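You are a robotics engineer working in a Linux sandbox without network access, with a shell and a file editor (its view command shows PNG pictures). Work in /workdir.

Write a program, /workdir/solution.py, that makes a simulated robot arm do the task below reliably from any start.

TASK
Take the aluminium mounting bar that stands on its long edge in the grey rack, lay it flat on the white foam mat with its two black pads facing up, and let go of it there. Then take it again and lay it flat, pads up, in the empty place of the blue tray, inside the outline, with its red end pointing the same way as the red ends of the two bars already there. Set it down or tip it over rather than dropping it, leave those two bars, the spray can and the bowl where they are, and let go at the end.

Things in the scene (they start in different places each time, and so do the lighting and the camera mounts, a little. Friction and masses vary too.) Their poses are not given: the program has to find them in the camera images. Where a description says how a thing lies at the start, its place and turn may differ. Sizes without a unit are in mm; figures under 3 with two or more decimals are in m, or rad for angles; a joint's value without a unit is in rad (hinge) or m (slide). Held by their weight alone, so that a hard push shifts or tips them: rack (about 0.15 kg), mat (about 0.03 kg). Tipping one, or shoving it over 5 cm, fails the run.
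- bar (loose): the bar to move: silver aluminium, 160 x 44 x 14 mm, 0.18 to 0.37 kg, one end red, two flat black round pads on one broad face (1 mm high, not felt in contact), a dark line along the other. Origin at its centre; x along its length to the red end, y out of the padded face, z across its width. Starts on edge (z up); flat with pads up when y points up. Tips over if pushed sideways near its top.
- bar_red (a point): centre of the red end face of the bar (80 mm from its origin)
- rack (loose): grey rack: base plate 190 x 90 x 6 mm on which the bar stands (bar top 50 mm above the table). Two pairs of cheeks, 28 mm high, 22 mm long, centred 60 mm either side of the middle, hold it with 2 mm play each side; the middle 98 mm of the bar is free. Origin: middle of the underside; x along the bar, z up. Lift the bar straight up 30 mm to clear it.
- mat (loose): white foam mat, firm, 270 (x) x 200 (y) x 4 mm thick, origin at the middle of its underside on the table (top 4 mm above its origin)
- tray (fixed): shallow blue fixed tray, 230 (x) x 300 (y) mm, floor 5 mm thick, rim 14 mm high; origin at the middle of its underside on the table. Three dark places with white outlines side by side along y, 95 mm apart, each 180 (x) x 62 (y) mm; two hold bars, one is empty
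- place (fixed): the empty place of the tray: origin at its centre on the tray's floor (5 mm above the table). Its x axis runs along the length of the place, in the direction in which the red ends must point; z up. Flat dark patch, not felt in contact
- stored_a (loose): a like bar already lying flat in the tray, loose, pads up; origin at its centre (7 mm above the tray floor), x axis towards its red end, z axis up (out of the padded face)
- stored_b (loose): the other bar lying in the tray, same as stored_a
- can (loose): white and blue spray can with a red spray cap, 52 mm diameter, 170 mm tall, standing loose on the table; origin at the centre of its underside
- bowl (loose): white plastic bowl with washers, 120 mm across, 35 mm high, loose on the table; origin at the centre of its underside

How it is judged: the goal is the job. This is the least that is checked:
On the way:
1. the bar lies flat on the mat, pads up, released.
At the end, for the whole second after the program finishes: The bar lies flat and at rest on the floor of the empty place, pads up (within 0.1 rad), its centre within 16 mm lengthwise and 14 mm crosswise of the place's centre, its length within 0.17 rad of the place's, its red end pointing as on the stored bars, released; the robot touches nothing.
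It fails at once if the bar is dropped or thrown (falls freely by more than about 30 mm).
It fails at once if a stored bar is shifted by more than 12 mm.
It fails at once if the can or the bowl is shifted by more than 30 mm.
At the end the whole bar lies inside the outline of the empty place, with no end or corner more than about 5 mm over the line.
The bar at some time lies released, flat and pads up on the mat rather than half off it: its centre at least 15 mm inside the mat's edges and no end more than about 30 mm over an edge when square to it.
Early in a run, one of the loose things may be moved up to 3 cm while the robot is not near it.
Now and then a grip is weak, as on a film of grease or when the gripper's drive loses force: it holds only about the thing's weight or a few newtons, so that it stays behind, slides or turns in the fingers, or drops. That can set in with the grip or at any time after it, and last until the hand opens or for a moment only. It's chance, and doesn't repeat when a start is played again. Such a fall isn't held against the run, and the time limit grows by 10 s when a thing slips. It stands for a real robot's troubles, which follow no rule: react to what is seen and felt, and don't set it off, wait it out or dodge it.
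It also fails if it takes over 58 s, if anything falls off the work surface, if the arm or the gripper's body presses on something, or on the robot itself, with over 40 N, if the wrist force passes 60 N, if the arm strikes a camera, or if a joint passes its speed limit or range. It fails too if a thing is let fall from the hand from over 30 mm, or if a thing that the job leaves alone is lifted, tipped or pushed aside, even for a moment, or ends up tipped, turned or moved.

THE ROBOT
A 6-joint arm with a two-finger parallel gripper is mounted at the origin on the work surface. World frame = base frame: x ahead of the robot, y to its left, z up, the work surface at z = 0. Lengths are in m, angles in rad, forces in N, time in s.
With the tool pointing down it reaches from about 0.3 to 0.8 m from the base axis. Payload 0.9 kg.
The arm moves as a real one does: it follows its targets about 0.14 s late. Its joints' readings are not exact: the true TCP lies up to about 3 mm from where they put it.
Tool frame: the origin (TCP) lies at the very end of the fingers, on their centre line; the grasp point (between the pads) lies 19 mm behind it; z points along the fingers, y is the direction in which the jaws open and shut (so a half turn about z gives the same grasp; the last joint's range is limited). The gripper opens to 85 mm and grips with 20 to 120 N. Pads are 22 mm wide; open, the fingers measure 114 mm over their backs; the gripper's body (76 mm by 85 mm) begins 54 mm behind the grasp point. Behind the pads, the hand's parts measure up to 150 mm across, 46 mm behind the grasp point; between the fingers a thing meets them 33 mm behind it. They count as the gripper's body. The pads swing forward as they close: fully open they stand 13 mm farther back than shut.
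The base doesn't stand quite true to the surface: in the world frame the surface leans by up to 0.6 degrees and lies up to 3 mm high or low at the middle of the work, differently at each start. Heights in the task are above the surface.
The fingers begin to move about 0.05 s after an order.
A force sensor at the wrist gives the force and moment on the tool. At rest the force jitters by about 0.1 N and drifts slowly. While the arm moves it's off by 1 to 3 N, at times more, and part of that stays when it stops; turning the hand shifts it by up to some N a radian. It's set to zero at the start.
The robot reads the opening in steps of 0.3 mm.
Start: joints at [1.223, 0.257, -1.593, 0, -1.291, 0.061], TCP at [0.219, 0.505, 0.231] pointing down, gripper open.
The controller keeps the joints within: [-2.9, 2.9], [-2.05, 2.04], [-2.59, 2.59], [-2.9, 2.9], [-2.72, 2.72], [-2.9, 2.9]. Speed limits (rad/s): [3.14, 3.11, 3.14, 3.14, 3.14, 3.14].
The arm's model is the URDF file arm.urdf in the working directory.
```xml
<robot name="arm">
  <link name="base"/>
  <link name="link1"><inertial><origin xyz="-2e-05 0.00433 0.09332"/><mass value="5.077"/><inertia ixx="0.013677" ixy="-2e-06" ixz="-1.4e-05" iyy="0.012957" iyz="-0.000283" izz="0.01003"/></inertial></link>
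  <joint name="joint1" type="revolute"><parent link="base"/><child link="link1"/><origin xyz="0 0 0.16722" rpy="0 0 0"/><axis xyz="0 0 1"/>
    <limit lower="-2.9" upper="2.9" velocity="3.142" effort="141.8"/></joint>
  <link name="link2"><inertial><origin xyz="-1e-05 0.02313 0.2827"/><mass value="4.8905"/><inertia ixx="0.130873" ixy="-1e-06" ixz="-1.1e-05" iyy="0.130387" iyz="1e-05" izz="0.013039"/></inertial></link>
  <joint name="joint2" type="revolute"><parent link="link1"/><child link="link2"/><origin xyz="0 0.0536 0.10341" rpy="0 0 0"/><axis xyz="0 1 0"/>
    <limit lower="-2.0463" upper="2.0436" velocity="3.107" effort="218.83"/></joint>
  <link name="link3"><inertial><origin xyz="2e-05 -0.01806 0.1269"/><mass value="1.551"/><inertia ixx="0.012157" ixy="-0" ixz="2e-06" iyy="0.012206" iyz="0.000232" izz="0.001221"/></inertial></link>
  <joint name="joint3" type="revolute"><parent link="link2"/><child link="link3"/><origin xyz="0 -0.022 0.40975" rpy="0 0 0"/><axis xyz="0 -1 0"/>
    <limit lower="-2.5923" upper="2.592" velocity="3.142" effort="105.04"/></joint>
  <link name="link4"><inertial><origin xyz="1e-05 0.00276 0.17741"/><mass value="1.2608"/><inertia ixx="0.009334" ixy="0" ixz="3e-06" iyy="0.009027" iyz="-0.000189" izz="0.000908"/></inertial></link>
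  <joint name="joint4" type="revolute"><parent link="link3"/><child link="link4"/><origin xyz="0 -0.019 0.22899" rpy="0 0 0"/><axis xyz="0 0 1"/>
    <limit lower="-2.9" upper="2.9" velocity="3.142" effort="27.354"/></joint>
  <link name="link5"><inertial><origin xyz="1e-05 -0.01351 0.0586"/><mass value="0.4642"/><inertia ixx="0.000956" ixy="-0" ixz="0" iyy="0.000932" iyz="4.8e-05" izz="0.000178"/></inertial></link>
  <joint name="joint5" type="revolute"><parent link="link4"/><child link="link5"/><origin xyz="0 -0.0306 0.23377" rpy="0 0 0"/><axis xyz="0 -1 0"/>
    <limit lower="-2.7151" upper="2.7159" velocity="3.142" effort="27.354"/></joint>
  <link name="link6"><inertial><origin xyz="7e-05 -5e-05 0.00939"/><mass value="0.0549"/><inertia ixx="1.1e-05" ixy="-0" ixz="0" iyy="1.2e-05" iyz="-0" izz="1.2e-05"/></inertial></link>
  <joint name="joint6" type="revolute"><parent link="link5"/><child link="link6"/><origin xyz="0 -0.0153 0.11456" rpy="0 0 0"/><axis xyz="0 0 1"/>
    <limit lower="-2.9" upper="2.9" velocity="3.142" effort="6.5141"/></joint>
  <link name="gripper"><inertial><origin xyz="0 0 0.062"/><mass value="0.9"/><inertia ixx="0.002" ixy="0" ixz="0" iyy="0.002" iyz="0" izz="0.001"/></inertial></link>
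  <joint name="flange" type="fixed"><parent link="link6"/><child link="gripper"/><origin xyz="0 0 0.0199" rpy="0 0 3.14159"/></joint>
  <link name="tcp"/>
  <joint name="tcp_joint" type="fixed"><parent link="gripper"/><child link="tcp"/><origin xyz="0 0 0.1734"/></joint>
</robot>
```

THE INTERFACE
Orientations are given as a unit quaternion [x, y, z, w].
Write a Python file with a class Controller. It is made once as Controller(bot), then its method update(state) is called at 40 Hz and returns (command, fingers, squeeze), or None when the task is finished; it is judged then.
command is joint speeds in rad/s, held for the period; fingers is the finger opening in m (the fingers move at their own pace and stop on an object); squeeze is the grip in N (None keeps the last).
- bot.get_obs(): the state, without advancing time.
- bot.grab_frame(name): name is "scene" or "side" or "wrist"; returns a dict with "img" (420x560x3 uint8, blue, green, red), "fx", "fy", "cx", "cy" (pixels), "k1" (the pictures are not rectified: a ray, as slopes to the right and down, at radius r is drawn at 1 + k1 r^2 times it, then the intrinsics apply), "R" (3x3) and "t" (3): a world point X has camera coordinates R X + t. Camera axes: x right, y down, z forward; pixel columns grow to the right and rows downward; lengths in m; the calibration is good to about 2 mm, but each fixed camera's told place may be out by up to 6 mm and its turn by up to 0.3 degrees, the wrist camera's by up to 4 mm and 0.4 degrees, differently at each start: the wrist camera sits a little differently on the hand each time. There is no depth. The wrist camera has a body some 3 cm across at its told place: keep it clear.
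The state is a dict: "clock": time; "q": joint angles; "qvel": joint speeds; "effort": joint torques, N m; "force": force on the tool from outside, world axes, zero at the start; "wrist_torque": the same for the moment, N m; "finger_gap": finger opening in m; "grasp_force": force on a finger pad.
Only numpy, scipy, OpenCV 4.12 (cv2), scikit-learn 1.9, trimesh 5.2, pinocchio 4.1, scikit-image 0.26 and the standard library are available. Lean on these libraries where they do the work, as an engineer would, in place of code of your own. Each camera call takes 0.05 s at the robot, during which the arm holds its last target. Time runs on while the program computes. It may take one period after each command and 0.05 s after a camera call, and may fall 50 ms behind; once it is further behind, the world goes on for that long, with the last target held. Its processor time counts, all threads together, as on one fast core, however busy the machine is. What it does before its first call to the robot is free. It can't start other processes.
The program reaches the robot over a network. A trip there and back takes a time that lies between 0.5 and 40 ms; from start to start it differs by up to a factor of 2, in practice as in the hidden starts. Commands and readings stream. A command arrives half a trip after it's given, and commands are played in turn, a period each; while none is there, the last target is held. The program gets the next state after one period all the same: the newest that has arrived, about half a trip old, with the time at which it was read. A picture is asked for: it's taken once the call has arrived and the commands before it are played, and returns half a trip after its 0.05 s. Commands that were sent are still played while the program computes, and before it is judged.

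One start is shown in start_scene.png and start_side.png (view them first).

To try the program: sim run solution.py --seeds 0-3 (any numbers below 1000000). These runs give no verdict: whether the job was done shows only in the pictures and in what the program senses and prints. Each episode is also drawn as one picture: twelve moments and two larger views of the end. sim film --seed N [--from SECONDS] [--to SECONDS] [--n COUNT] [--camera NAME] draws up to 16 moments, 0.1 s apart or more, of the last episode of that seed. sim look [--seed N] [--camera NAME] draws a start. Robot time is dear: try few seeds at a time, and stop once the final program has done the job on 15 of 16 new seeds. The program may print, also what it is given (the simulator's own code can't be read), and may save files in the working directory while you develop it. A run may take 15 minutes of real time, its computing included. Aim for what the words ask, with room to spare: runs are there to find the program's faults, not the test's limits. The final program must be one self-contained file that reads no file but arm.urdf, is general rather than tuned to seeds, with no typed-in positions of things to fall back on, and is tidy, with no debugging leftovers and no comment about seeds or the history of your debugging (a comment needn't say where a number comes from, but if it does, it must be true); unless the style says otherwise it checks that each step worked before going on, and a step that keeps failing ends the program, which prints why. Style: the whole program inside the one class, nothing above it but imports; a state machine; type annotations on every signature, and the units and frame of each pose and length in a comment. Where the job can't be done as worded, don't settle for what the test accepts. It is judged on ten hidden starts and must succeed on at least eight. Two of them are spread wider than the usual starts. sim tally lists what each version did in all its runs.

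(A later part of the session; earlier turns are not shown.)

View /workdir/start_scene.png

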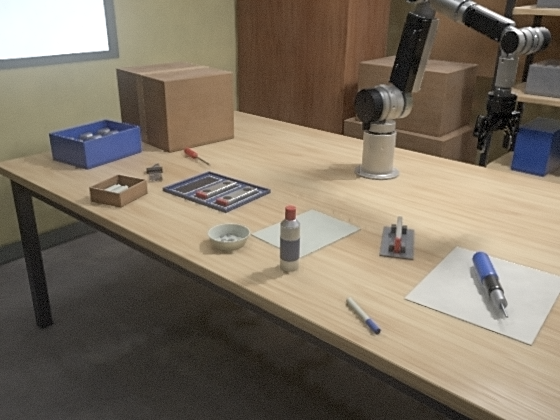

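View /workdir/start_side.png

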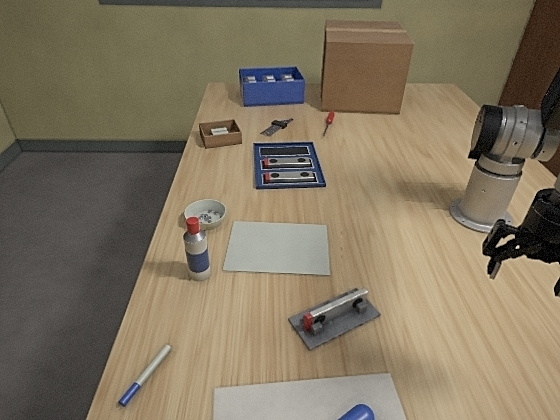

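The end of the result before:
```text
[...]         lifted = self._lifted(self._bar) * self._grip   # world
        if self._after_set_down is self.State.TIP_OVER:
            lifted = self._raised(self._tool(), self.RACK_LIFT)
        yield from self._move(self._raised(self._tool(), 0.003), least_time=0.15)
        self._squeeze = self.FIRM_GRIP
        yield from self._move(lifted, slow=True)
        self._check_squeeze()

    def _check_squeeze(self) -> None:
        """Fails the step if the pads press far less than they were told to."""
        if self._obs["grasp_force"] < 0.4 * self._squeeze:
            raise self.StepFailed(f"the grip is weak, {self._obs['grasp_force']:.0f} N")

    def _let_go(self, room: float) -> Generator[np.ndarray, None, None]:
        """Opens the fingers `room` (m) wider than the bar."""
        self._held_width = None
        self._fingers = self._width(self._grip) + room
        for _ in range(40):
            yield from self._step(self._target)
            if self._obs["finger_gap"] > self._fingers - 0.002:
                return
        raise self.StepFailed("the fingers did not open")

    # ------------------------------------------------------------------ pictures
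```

```bash
cd /workdir && sim run solution.py --seeds 100 2>&1 | tail -8;  sim run solution.py --seeds 105 2>&1 | tail -8
```

```text
seed 100: ran (27.68 s, 1.23 s of it while the program computed)
  peaks (forces smoothed over 0.04 s; joint_speed as a share of its limit): {'wrist_N': 16.95, 'joint_speed': 0.69}
  printed:
    Done: the bar lies in its place, 0.3 mm along and 0.1 mm across from the centre.
seed 100 drawn, picture: /workdir/pics/film_50_100.png
1 run
seed 105: ran (26.81 s, 1.17 s of it while the program computed)
  peaks (forces smoothed over 0.04 s; joint_speed as a share of its limit): {'wrist_N': 22.22, 'joint_speed': 0.69}
  printed:
    Done: the bar lies in its place, -0.7 mm along and 0.9 mm across from the centre.
seed 105 drawn, picture: /workdir/pics/film_51_105.png
1 run
```

View /workdir/pics/film_50_100.png

```bash
cd /workdir && sim run solution.py --seeds 200-203 2>&1 | grep -v drawn
```

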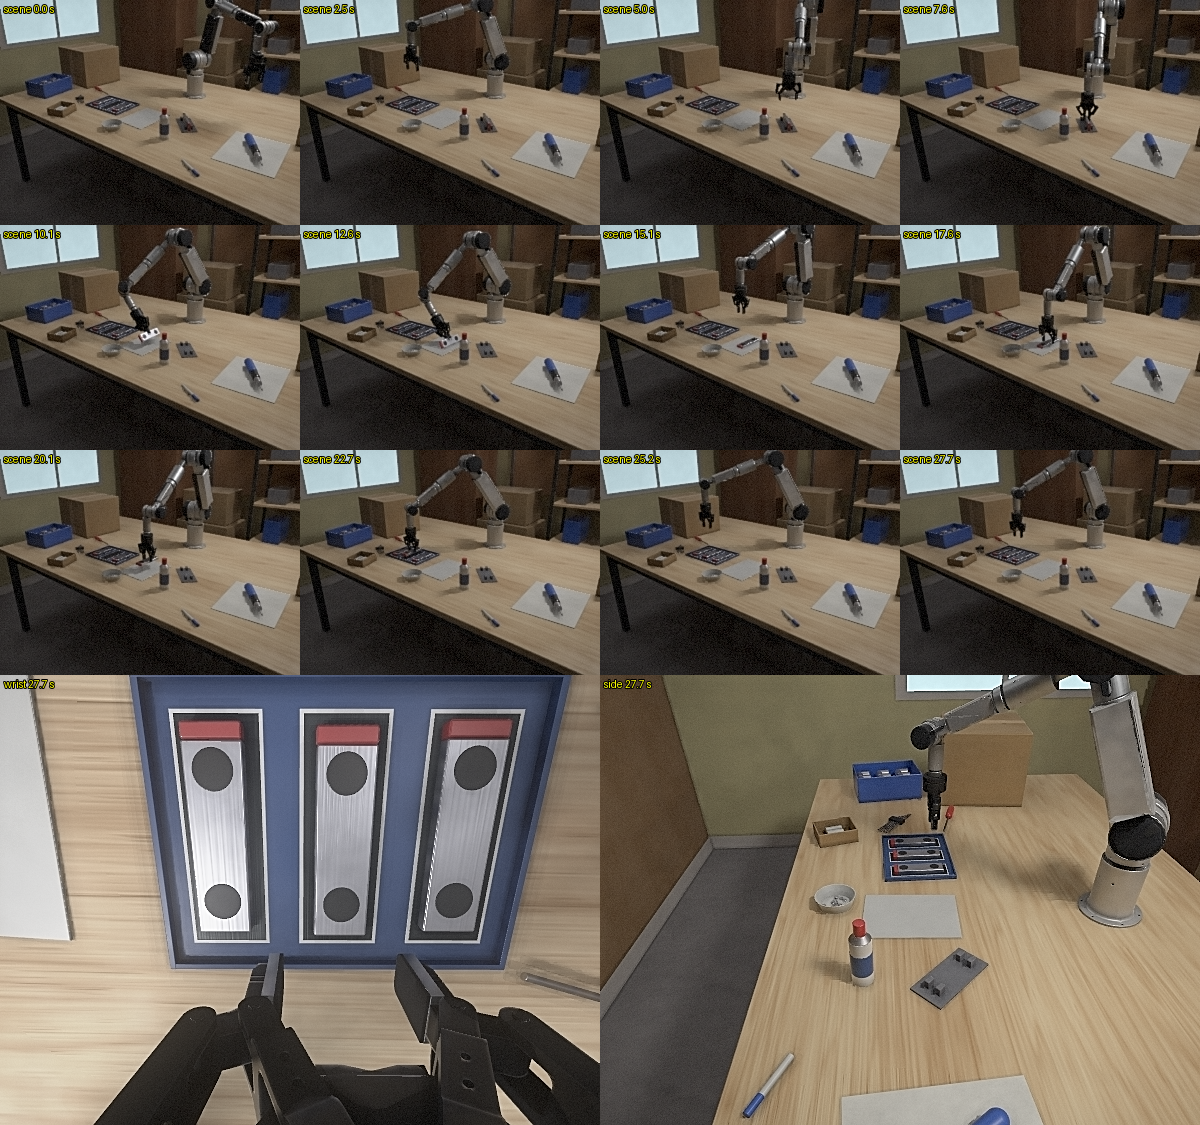

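```text
seed 200: ran (27.75 s, 1.04 s of it while the program computed)
  peaks (forces smoothed over 0.04 s; joint_speed as a share of its limit): {'wrist_N': 17.48, 'joint_speed': 0.68}
  printed:
    Done: the bar lies in its place, 0.5 mm along and 1.4 mm across from the centre.
seed 201: ran (27.55 s, 1.0 s of it while the program computed)
  peaks (forces smoothed over 0.04 s; joint_speed as a share of its limit): {'wrist_N': 16.44, 'joint_speed': 0.69}
  printed:
    Done: the bar lies in its place, -0.2 mm along and -0.3 mm across from the centre.
seed 202: ran (27.8 s, 1.15 s of it while the program computed)
  peaks (forces smoothed over 0.04 s; joint_speed as a share of its limit): {'wrist_N': 13.66, 'joint_speed': 0.69}
  printed:
    Done: the bar lies in its place, -0.9 mm along and 0.4 mm across from the centre.
seed 203: ran (27.25 s, 1.0 s of it while the program computed)
  peaks (forces smoothed over 0.04 s; joint_speed as a share of its limit): {'wrist_N': 11.24, 'joint_speed': 0.64}
  printed:
    Done: the bar lies in its place, 0.5 mm along and 0.5 mm across from the centre.
4 run
```

```bash
cd /workdir && sim run solution.py --seeds 204-207 2>&1 | grep -v drawn; sim run solution.py --seeds 208-211 2>&1 | grep -v drawn
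```

```text
seed 204: ran (28.09 s, 1.17 s of it while the program computed)
  peaks (forces smoothed over 0.04 s; joint_speed as a share of its limit): {'wrist_N': 16.98, 'joint_speed': 0.69}
  printed:
    Done: the bar lies in its place, -0.3 mm along and 1.0 mm across from the centre.
seed 205: ran (27.04 s, 1.12 s of it while the program computed)
  peaks (forces smoothed over 0.04 s; joint_speed as a share of its limit): {'wrist_N': 17.87, 'joint_speed': 0.68}
  printed:
    Done: the bar lies in its place, -0.6 mm along and 0.0 mm across from the centre.
seed 206: ran (28.08 s, 0.88 s of it while the program computed)
  peaks (forces smoothed over 0.04 s; joint_speed as a share of its limit): {'wrist_N': 12.65, 'joint_speed': 0.69}
  printed:
    Done: the bar lies in its place, -0.7 mm along and 0.7 mm across from the centre.
seed 207: ran (27.12 s, 0.91 s of it while the program computed)
  peaks (forces smoothed over 0.04 s; joint_speed as a share of its limit): {'wrist_N': 16.68, 'joint_speed': 0.69}
  printed:
    Done: the bar lies in its place, -0.4 mm along and 0.7 mm across from the centre.
4 run
seed 208: ran (28.18 s, 1.38 s of it while the program computed)
  peaks (forces smoothed over 0.04 s; joint_speed as a share of its limit): {'wrist_N': 11.83, 'joint_speed': 0.68}
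  printed:
    Done: the bar lies in its place, 1.3 mm along and 0.0 mm across from the centre.
seed 209: ran (27.52 s, 1.27 s of it while the program computed)
  peaks (forces smoothed over 0.04 s; joint_speed as a share of its limit): {'wrist_N': 17.37, 'joint_speed': 0.68}
  printed:
    Done: the bar lies in its place, -0.4 mm along and 0.7 mm across from the centre.
seed 210: ran (28.32 s, 1.31 s of it while the program computed)
  peaks (forces smoothed over 0.04 s; joint_speed as a share of its limit): {'wrist_N': 15.32, 'joint_speed': 0.69}
  printed:
    Done: the bar lies in its place, 1.2 mm along and 1.0 mm across from the centre.
seed 211: ran (28.24 s, 1.27 s of it while the program computed)
  peaks (forces smoothed over 0.04 s; joint_speed as a share of its limit): {'wrist_N': 20.04, 'joint_speed': 0.69}
  printed:
    Done: the bar lies in its place, -0.1 mm along and 0.2 mm across from the centre.
4 run
```

```bash
cd /workdir && sim run solution.py --seeds 212-215 2>&1 | grep -v drawn; python - <<'E'
import cv2,glob,numpy as np
for part,seeds in enumerate((range(200,208),range(208,216))):
    T=[]
    for s in seeds:
        im=cv2.imread(sorted(glob.glob(f'pics/film_*_{s}.png'))[-1])
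        h=450
        first=cv2.resize(im[55:195,10:290],(420,210)); last=cv2.resize(im[505:645,910:1190],(420,210)); mid=cv2.resize(im[280:420,610:890],(420,210))
        w=cv2.resize(im[675:1000,0:600],(388,210))
        T.append(np.hstack([first,mid,last,w]))
    cv2.imwrite(f'm{part}.png',np.vstack(T))
E
```

View /workdir/m0.png

View /workdir/m1.png

```text
seed 212: ran (28.06 s, 1.03 s of it while the program computed)
  peaks (forces smoothed over 0.04 s; joint_speed as a share of its limit): {'wrist_N': 19.3, 'joint_speed': 0.69}
  printed:
    Done: the bar lies in its place, -0.3 mm along and 0.7 mm across from the centre.
seed 213: ran (27.87 s, 1.54 s of it while the program computed)
  peaks (forces smoothed over 0.04 s; joint_speed as a share of its limit): {'wrist_N': 19.85, 'joint_speed': 0.68}
  printed:
    Done: the bar lies in its place, -0.8 mm along and 0.2 mm across from the centre.
seed 214: ran (28.32 s, 1.64 s of it while the program computed)
  peaks (forces smoothed over 0.04 s; joint_speed as a share of its limit): {'wrist_N': 18.97, 'joint_speed': 0.69}
  printed:
    Done: the bar lies in its place, 0.4 mm along and -0.5 mm across from the centre.
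seed 215: ran (27.23 s, 1.18 s of it while the program computed)
  peaks (forces smoothed over 0.04 s; joint_speed as a share of its limit): {'wrist_N': 18.94, 'joint_speed': 0.68}
  printed:
    Done: the bar lies in its place, -0.5 mm along and 1.0 mm across from the centre.
4 run
```

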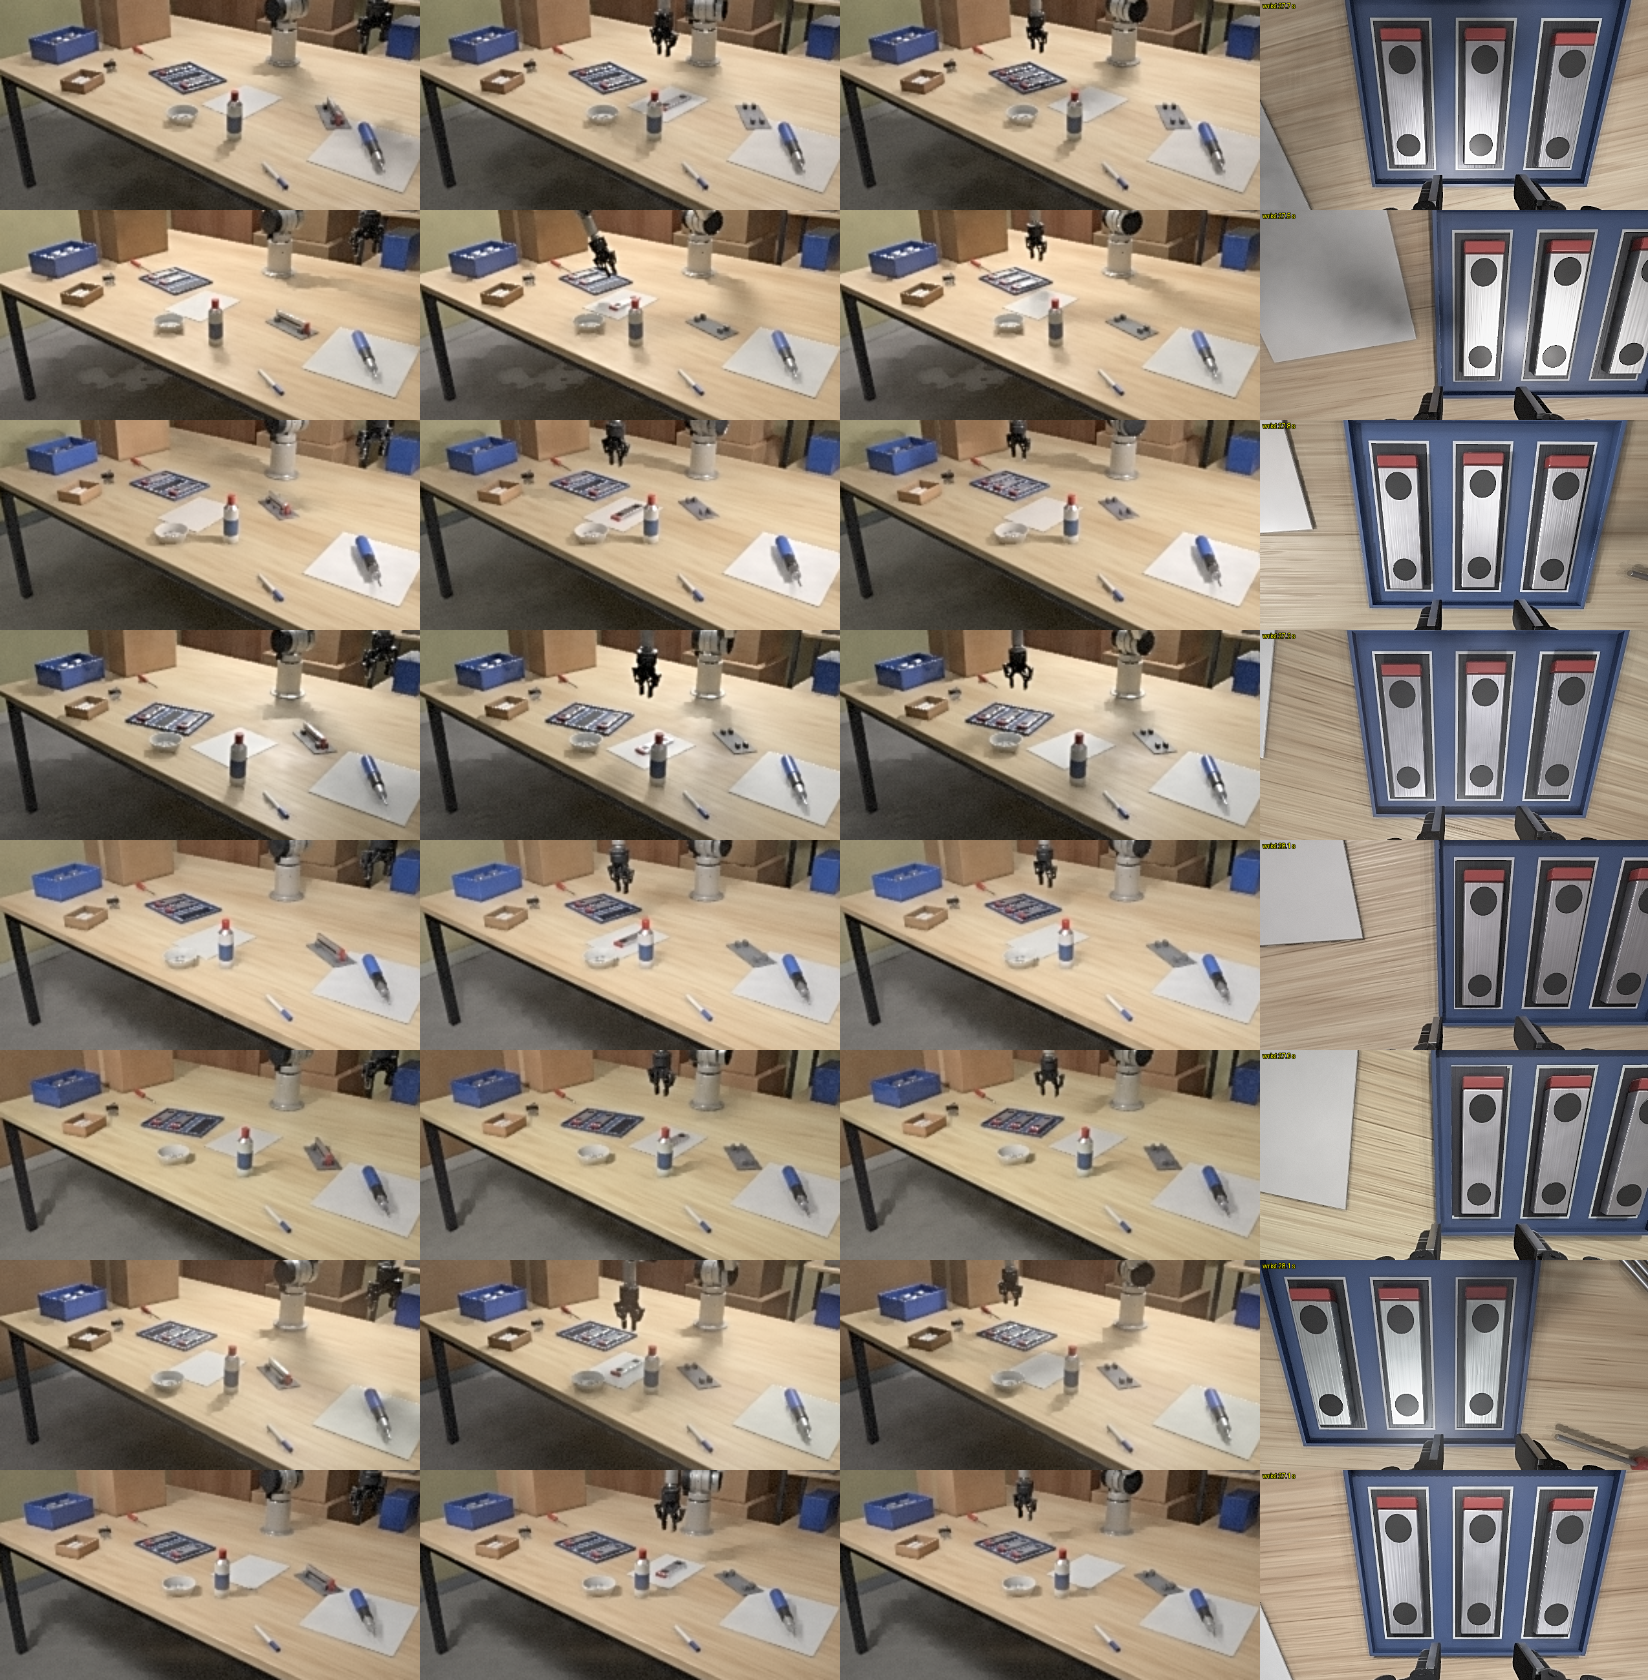

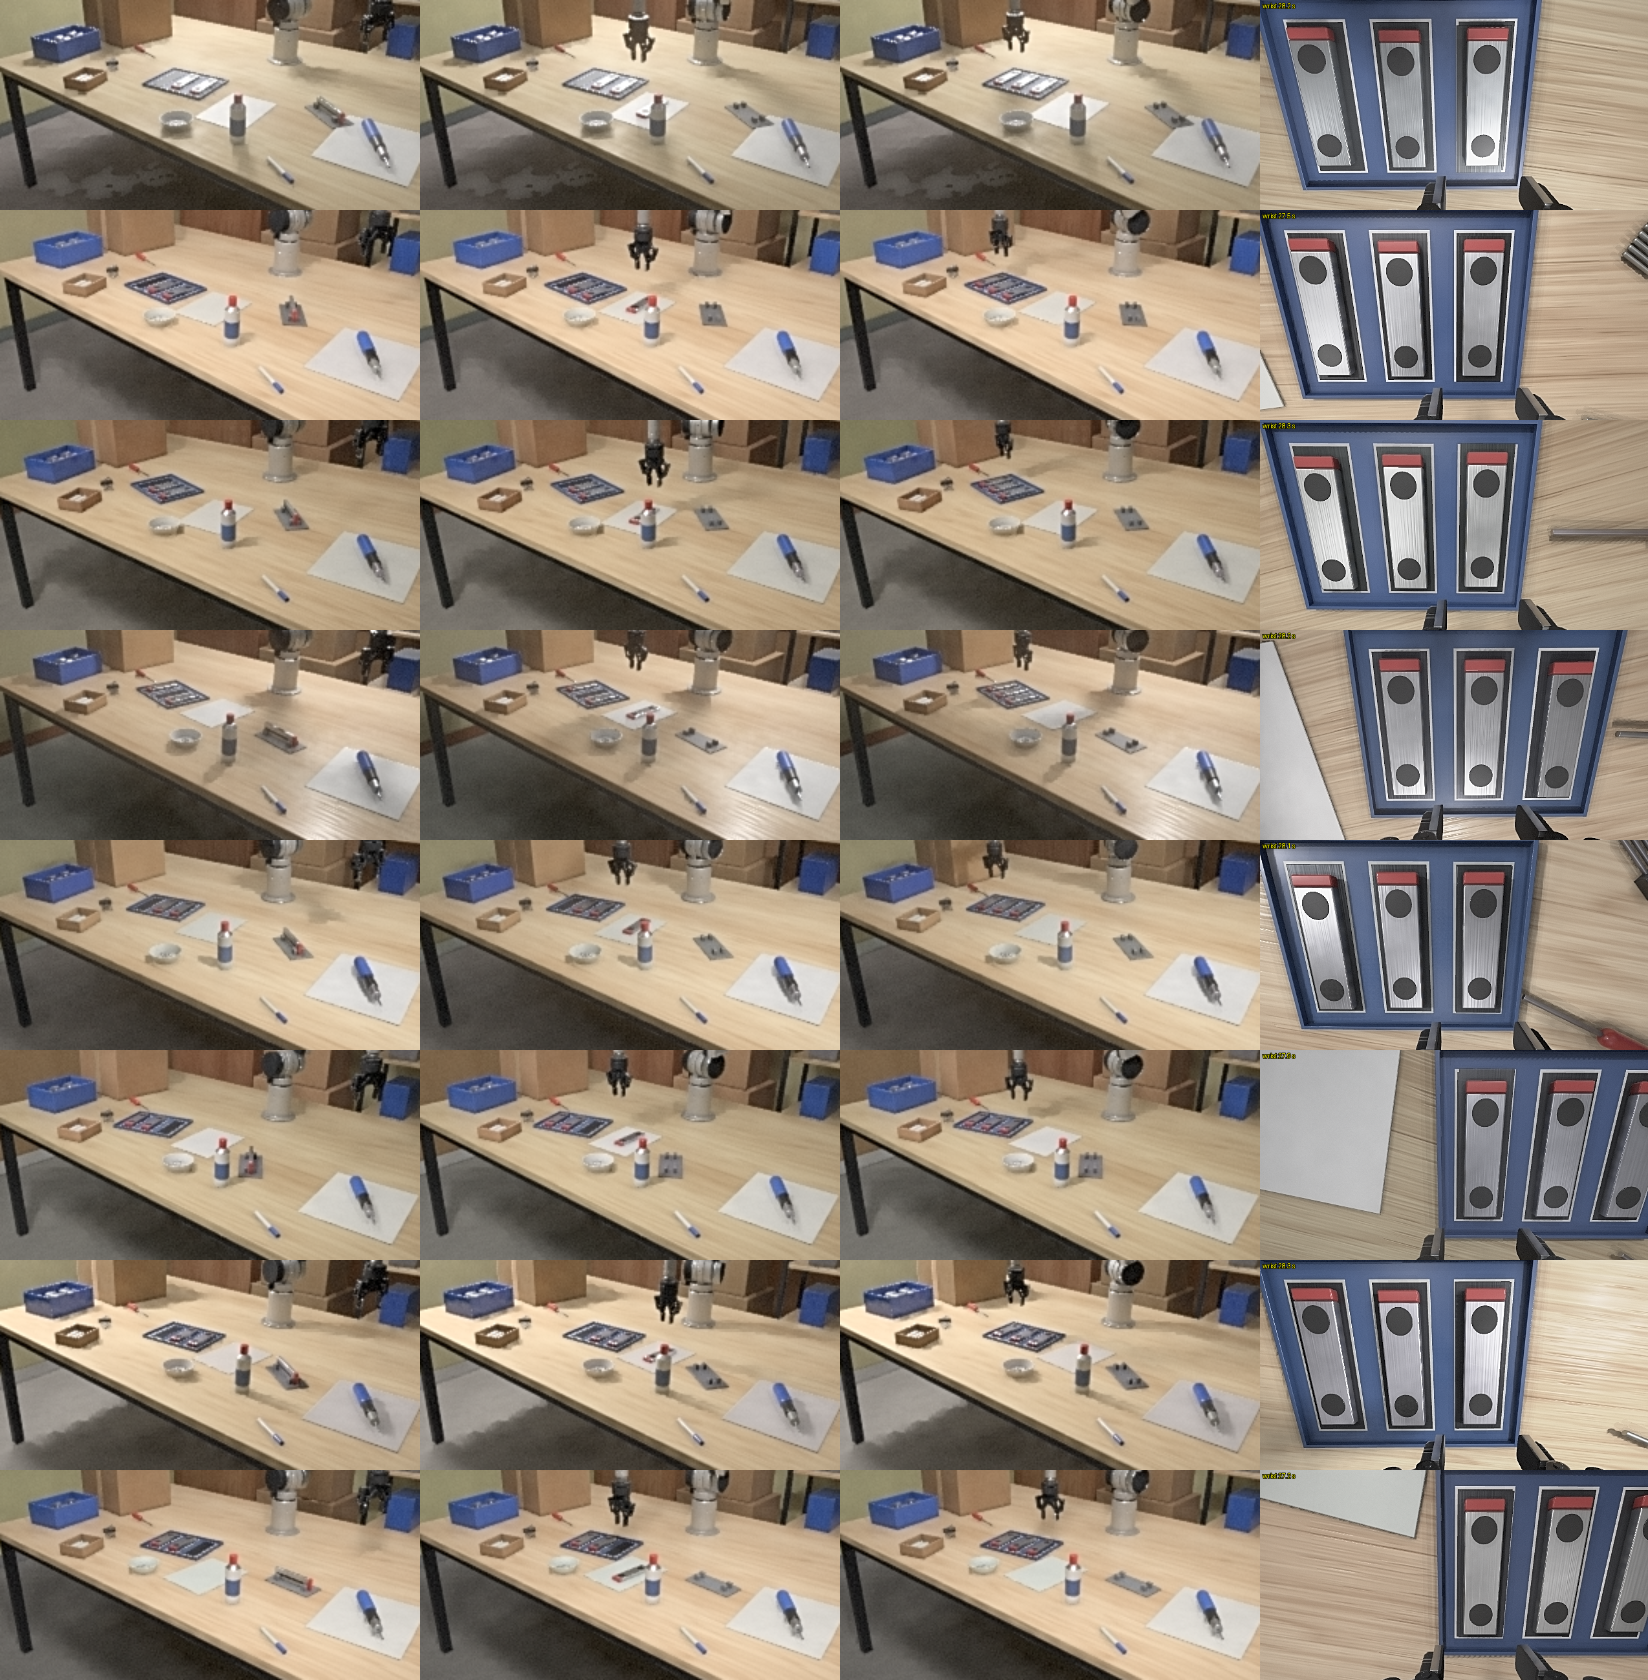

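```bash
cd /workdir && sim tally | tail -25; grep -n -i "seed\b\|debug\|open(\|pickle\|TODO" solution.py; python -m pyflakes solution.py 2>/dev/null; python - <<'E'
import ast
t=ast.parse(open('/workdir/solution.py').read())
print([type(n).__name__ for n in t.body if not isinstance(n,(ast.Import,ast.ImportFrom))])
print([f.name for f in ast.walk(t) if isinstance(f,ast.FunctionDef) and (f.returns is None or any(a.annotation is None and a.arg!='self' for a in f.args.args))])
E
```

```text
versions 1-5: 18 runs
version 6, dev/dA.py: 1 runs, on seeds 7; peak wrist force 9 N, highest fall 20 mm, largest shift of a thing to be left alone 0 mm
version 7, dev/dB.py: 1 runs, on seeds 8; peak wrist force 17 N, highest fall 2 mm, largest shift of a thing to be left alone 0 mm
version 8, dev/dC.py: 1 runs, on seeds 3; peak wrist force 19 N, highest fall 15 mm, largest shift of a thing to be left alone 1 mm
version 9, dev/dbg.py: 8 runs, on seeds 7-14; peak wrist force 32 N, highest fall 2 mm, largest shift of a thing to be left alone 2 mm
version 10, dev/dA.py: 6 runs, on seeds 7-12; peak wrist force 31 N, highest fall 34 mm, largest shift of a thing to be left alone 9 mm
version 11, dev/swing.py: 1 runs, on seeds 8; peak wrist force 12 N, highest fall 0 mm, largest shift of a thing to be left alone 0 mm
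version 12, dev/dA.py: 1 runs, on seeds 9; peak wrist force 15 N, highest fall 15 mm, largest shift of a thing to be left alone 2 mm
version 13, dev/dB.py: 1 runs, on seeds 10; peak wrist force 19 N, highest fall 31 mm, largest shift of a thing to be left alone 0 mm
version 14, dev/dC.py: 1 runs, on seeds 7; peak wrist force 18 N, highest fall 12 mm, largest shift of a thing to be left alone 0 mm
version 15, solution.py: 8 runs, on seeds 100-107; peak wrist force 23 N, highest fall 3 mm, largest shift of a thing to be left alone 1 mm
version 16, dev/short.py: 2 runs, on seeds 100,105; peak wrist force 3 N, highest fall 0 mm, largest shift of a thing to be left alone 0 mm
version 17, solution.py as it stands: 18 runs, on seeds 100,105,200-215; peak wrist force 22 N, highest fall 3 mm, largest shift of a thing to be left alone 2 mm
584:    def _inverse(self, tool: pin.SE3, seed: np.ndarray) -> np.ndarray | None:
585:        """Joint angles near `seed` for a world pose of the tool."""
586:        joints = seed.copy()
599:        seed = np.array([azimuth, 0.4, -1.7, 0.0, -1.04, azimuth - self._heading(tool)])
600:        joints = self._inverse(tool, seed)
648:                seed = start + share * (end - start)
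650:                joints = self._inverse(pin.SE3(self._forward(seed).rotation, position), seed)
['ClassDef']
[]
```

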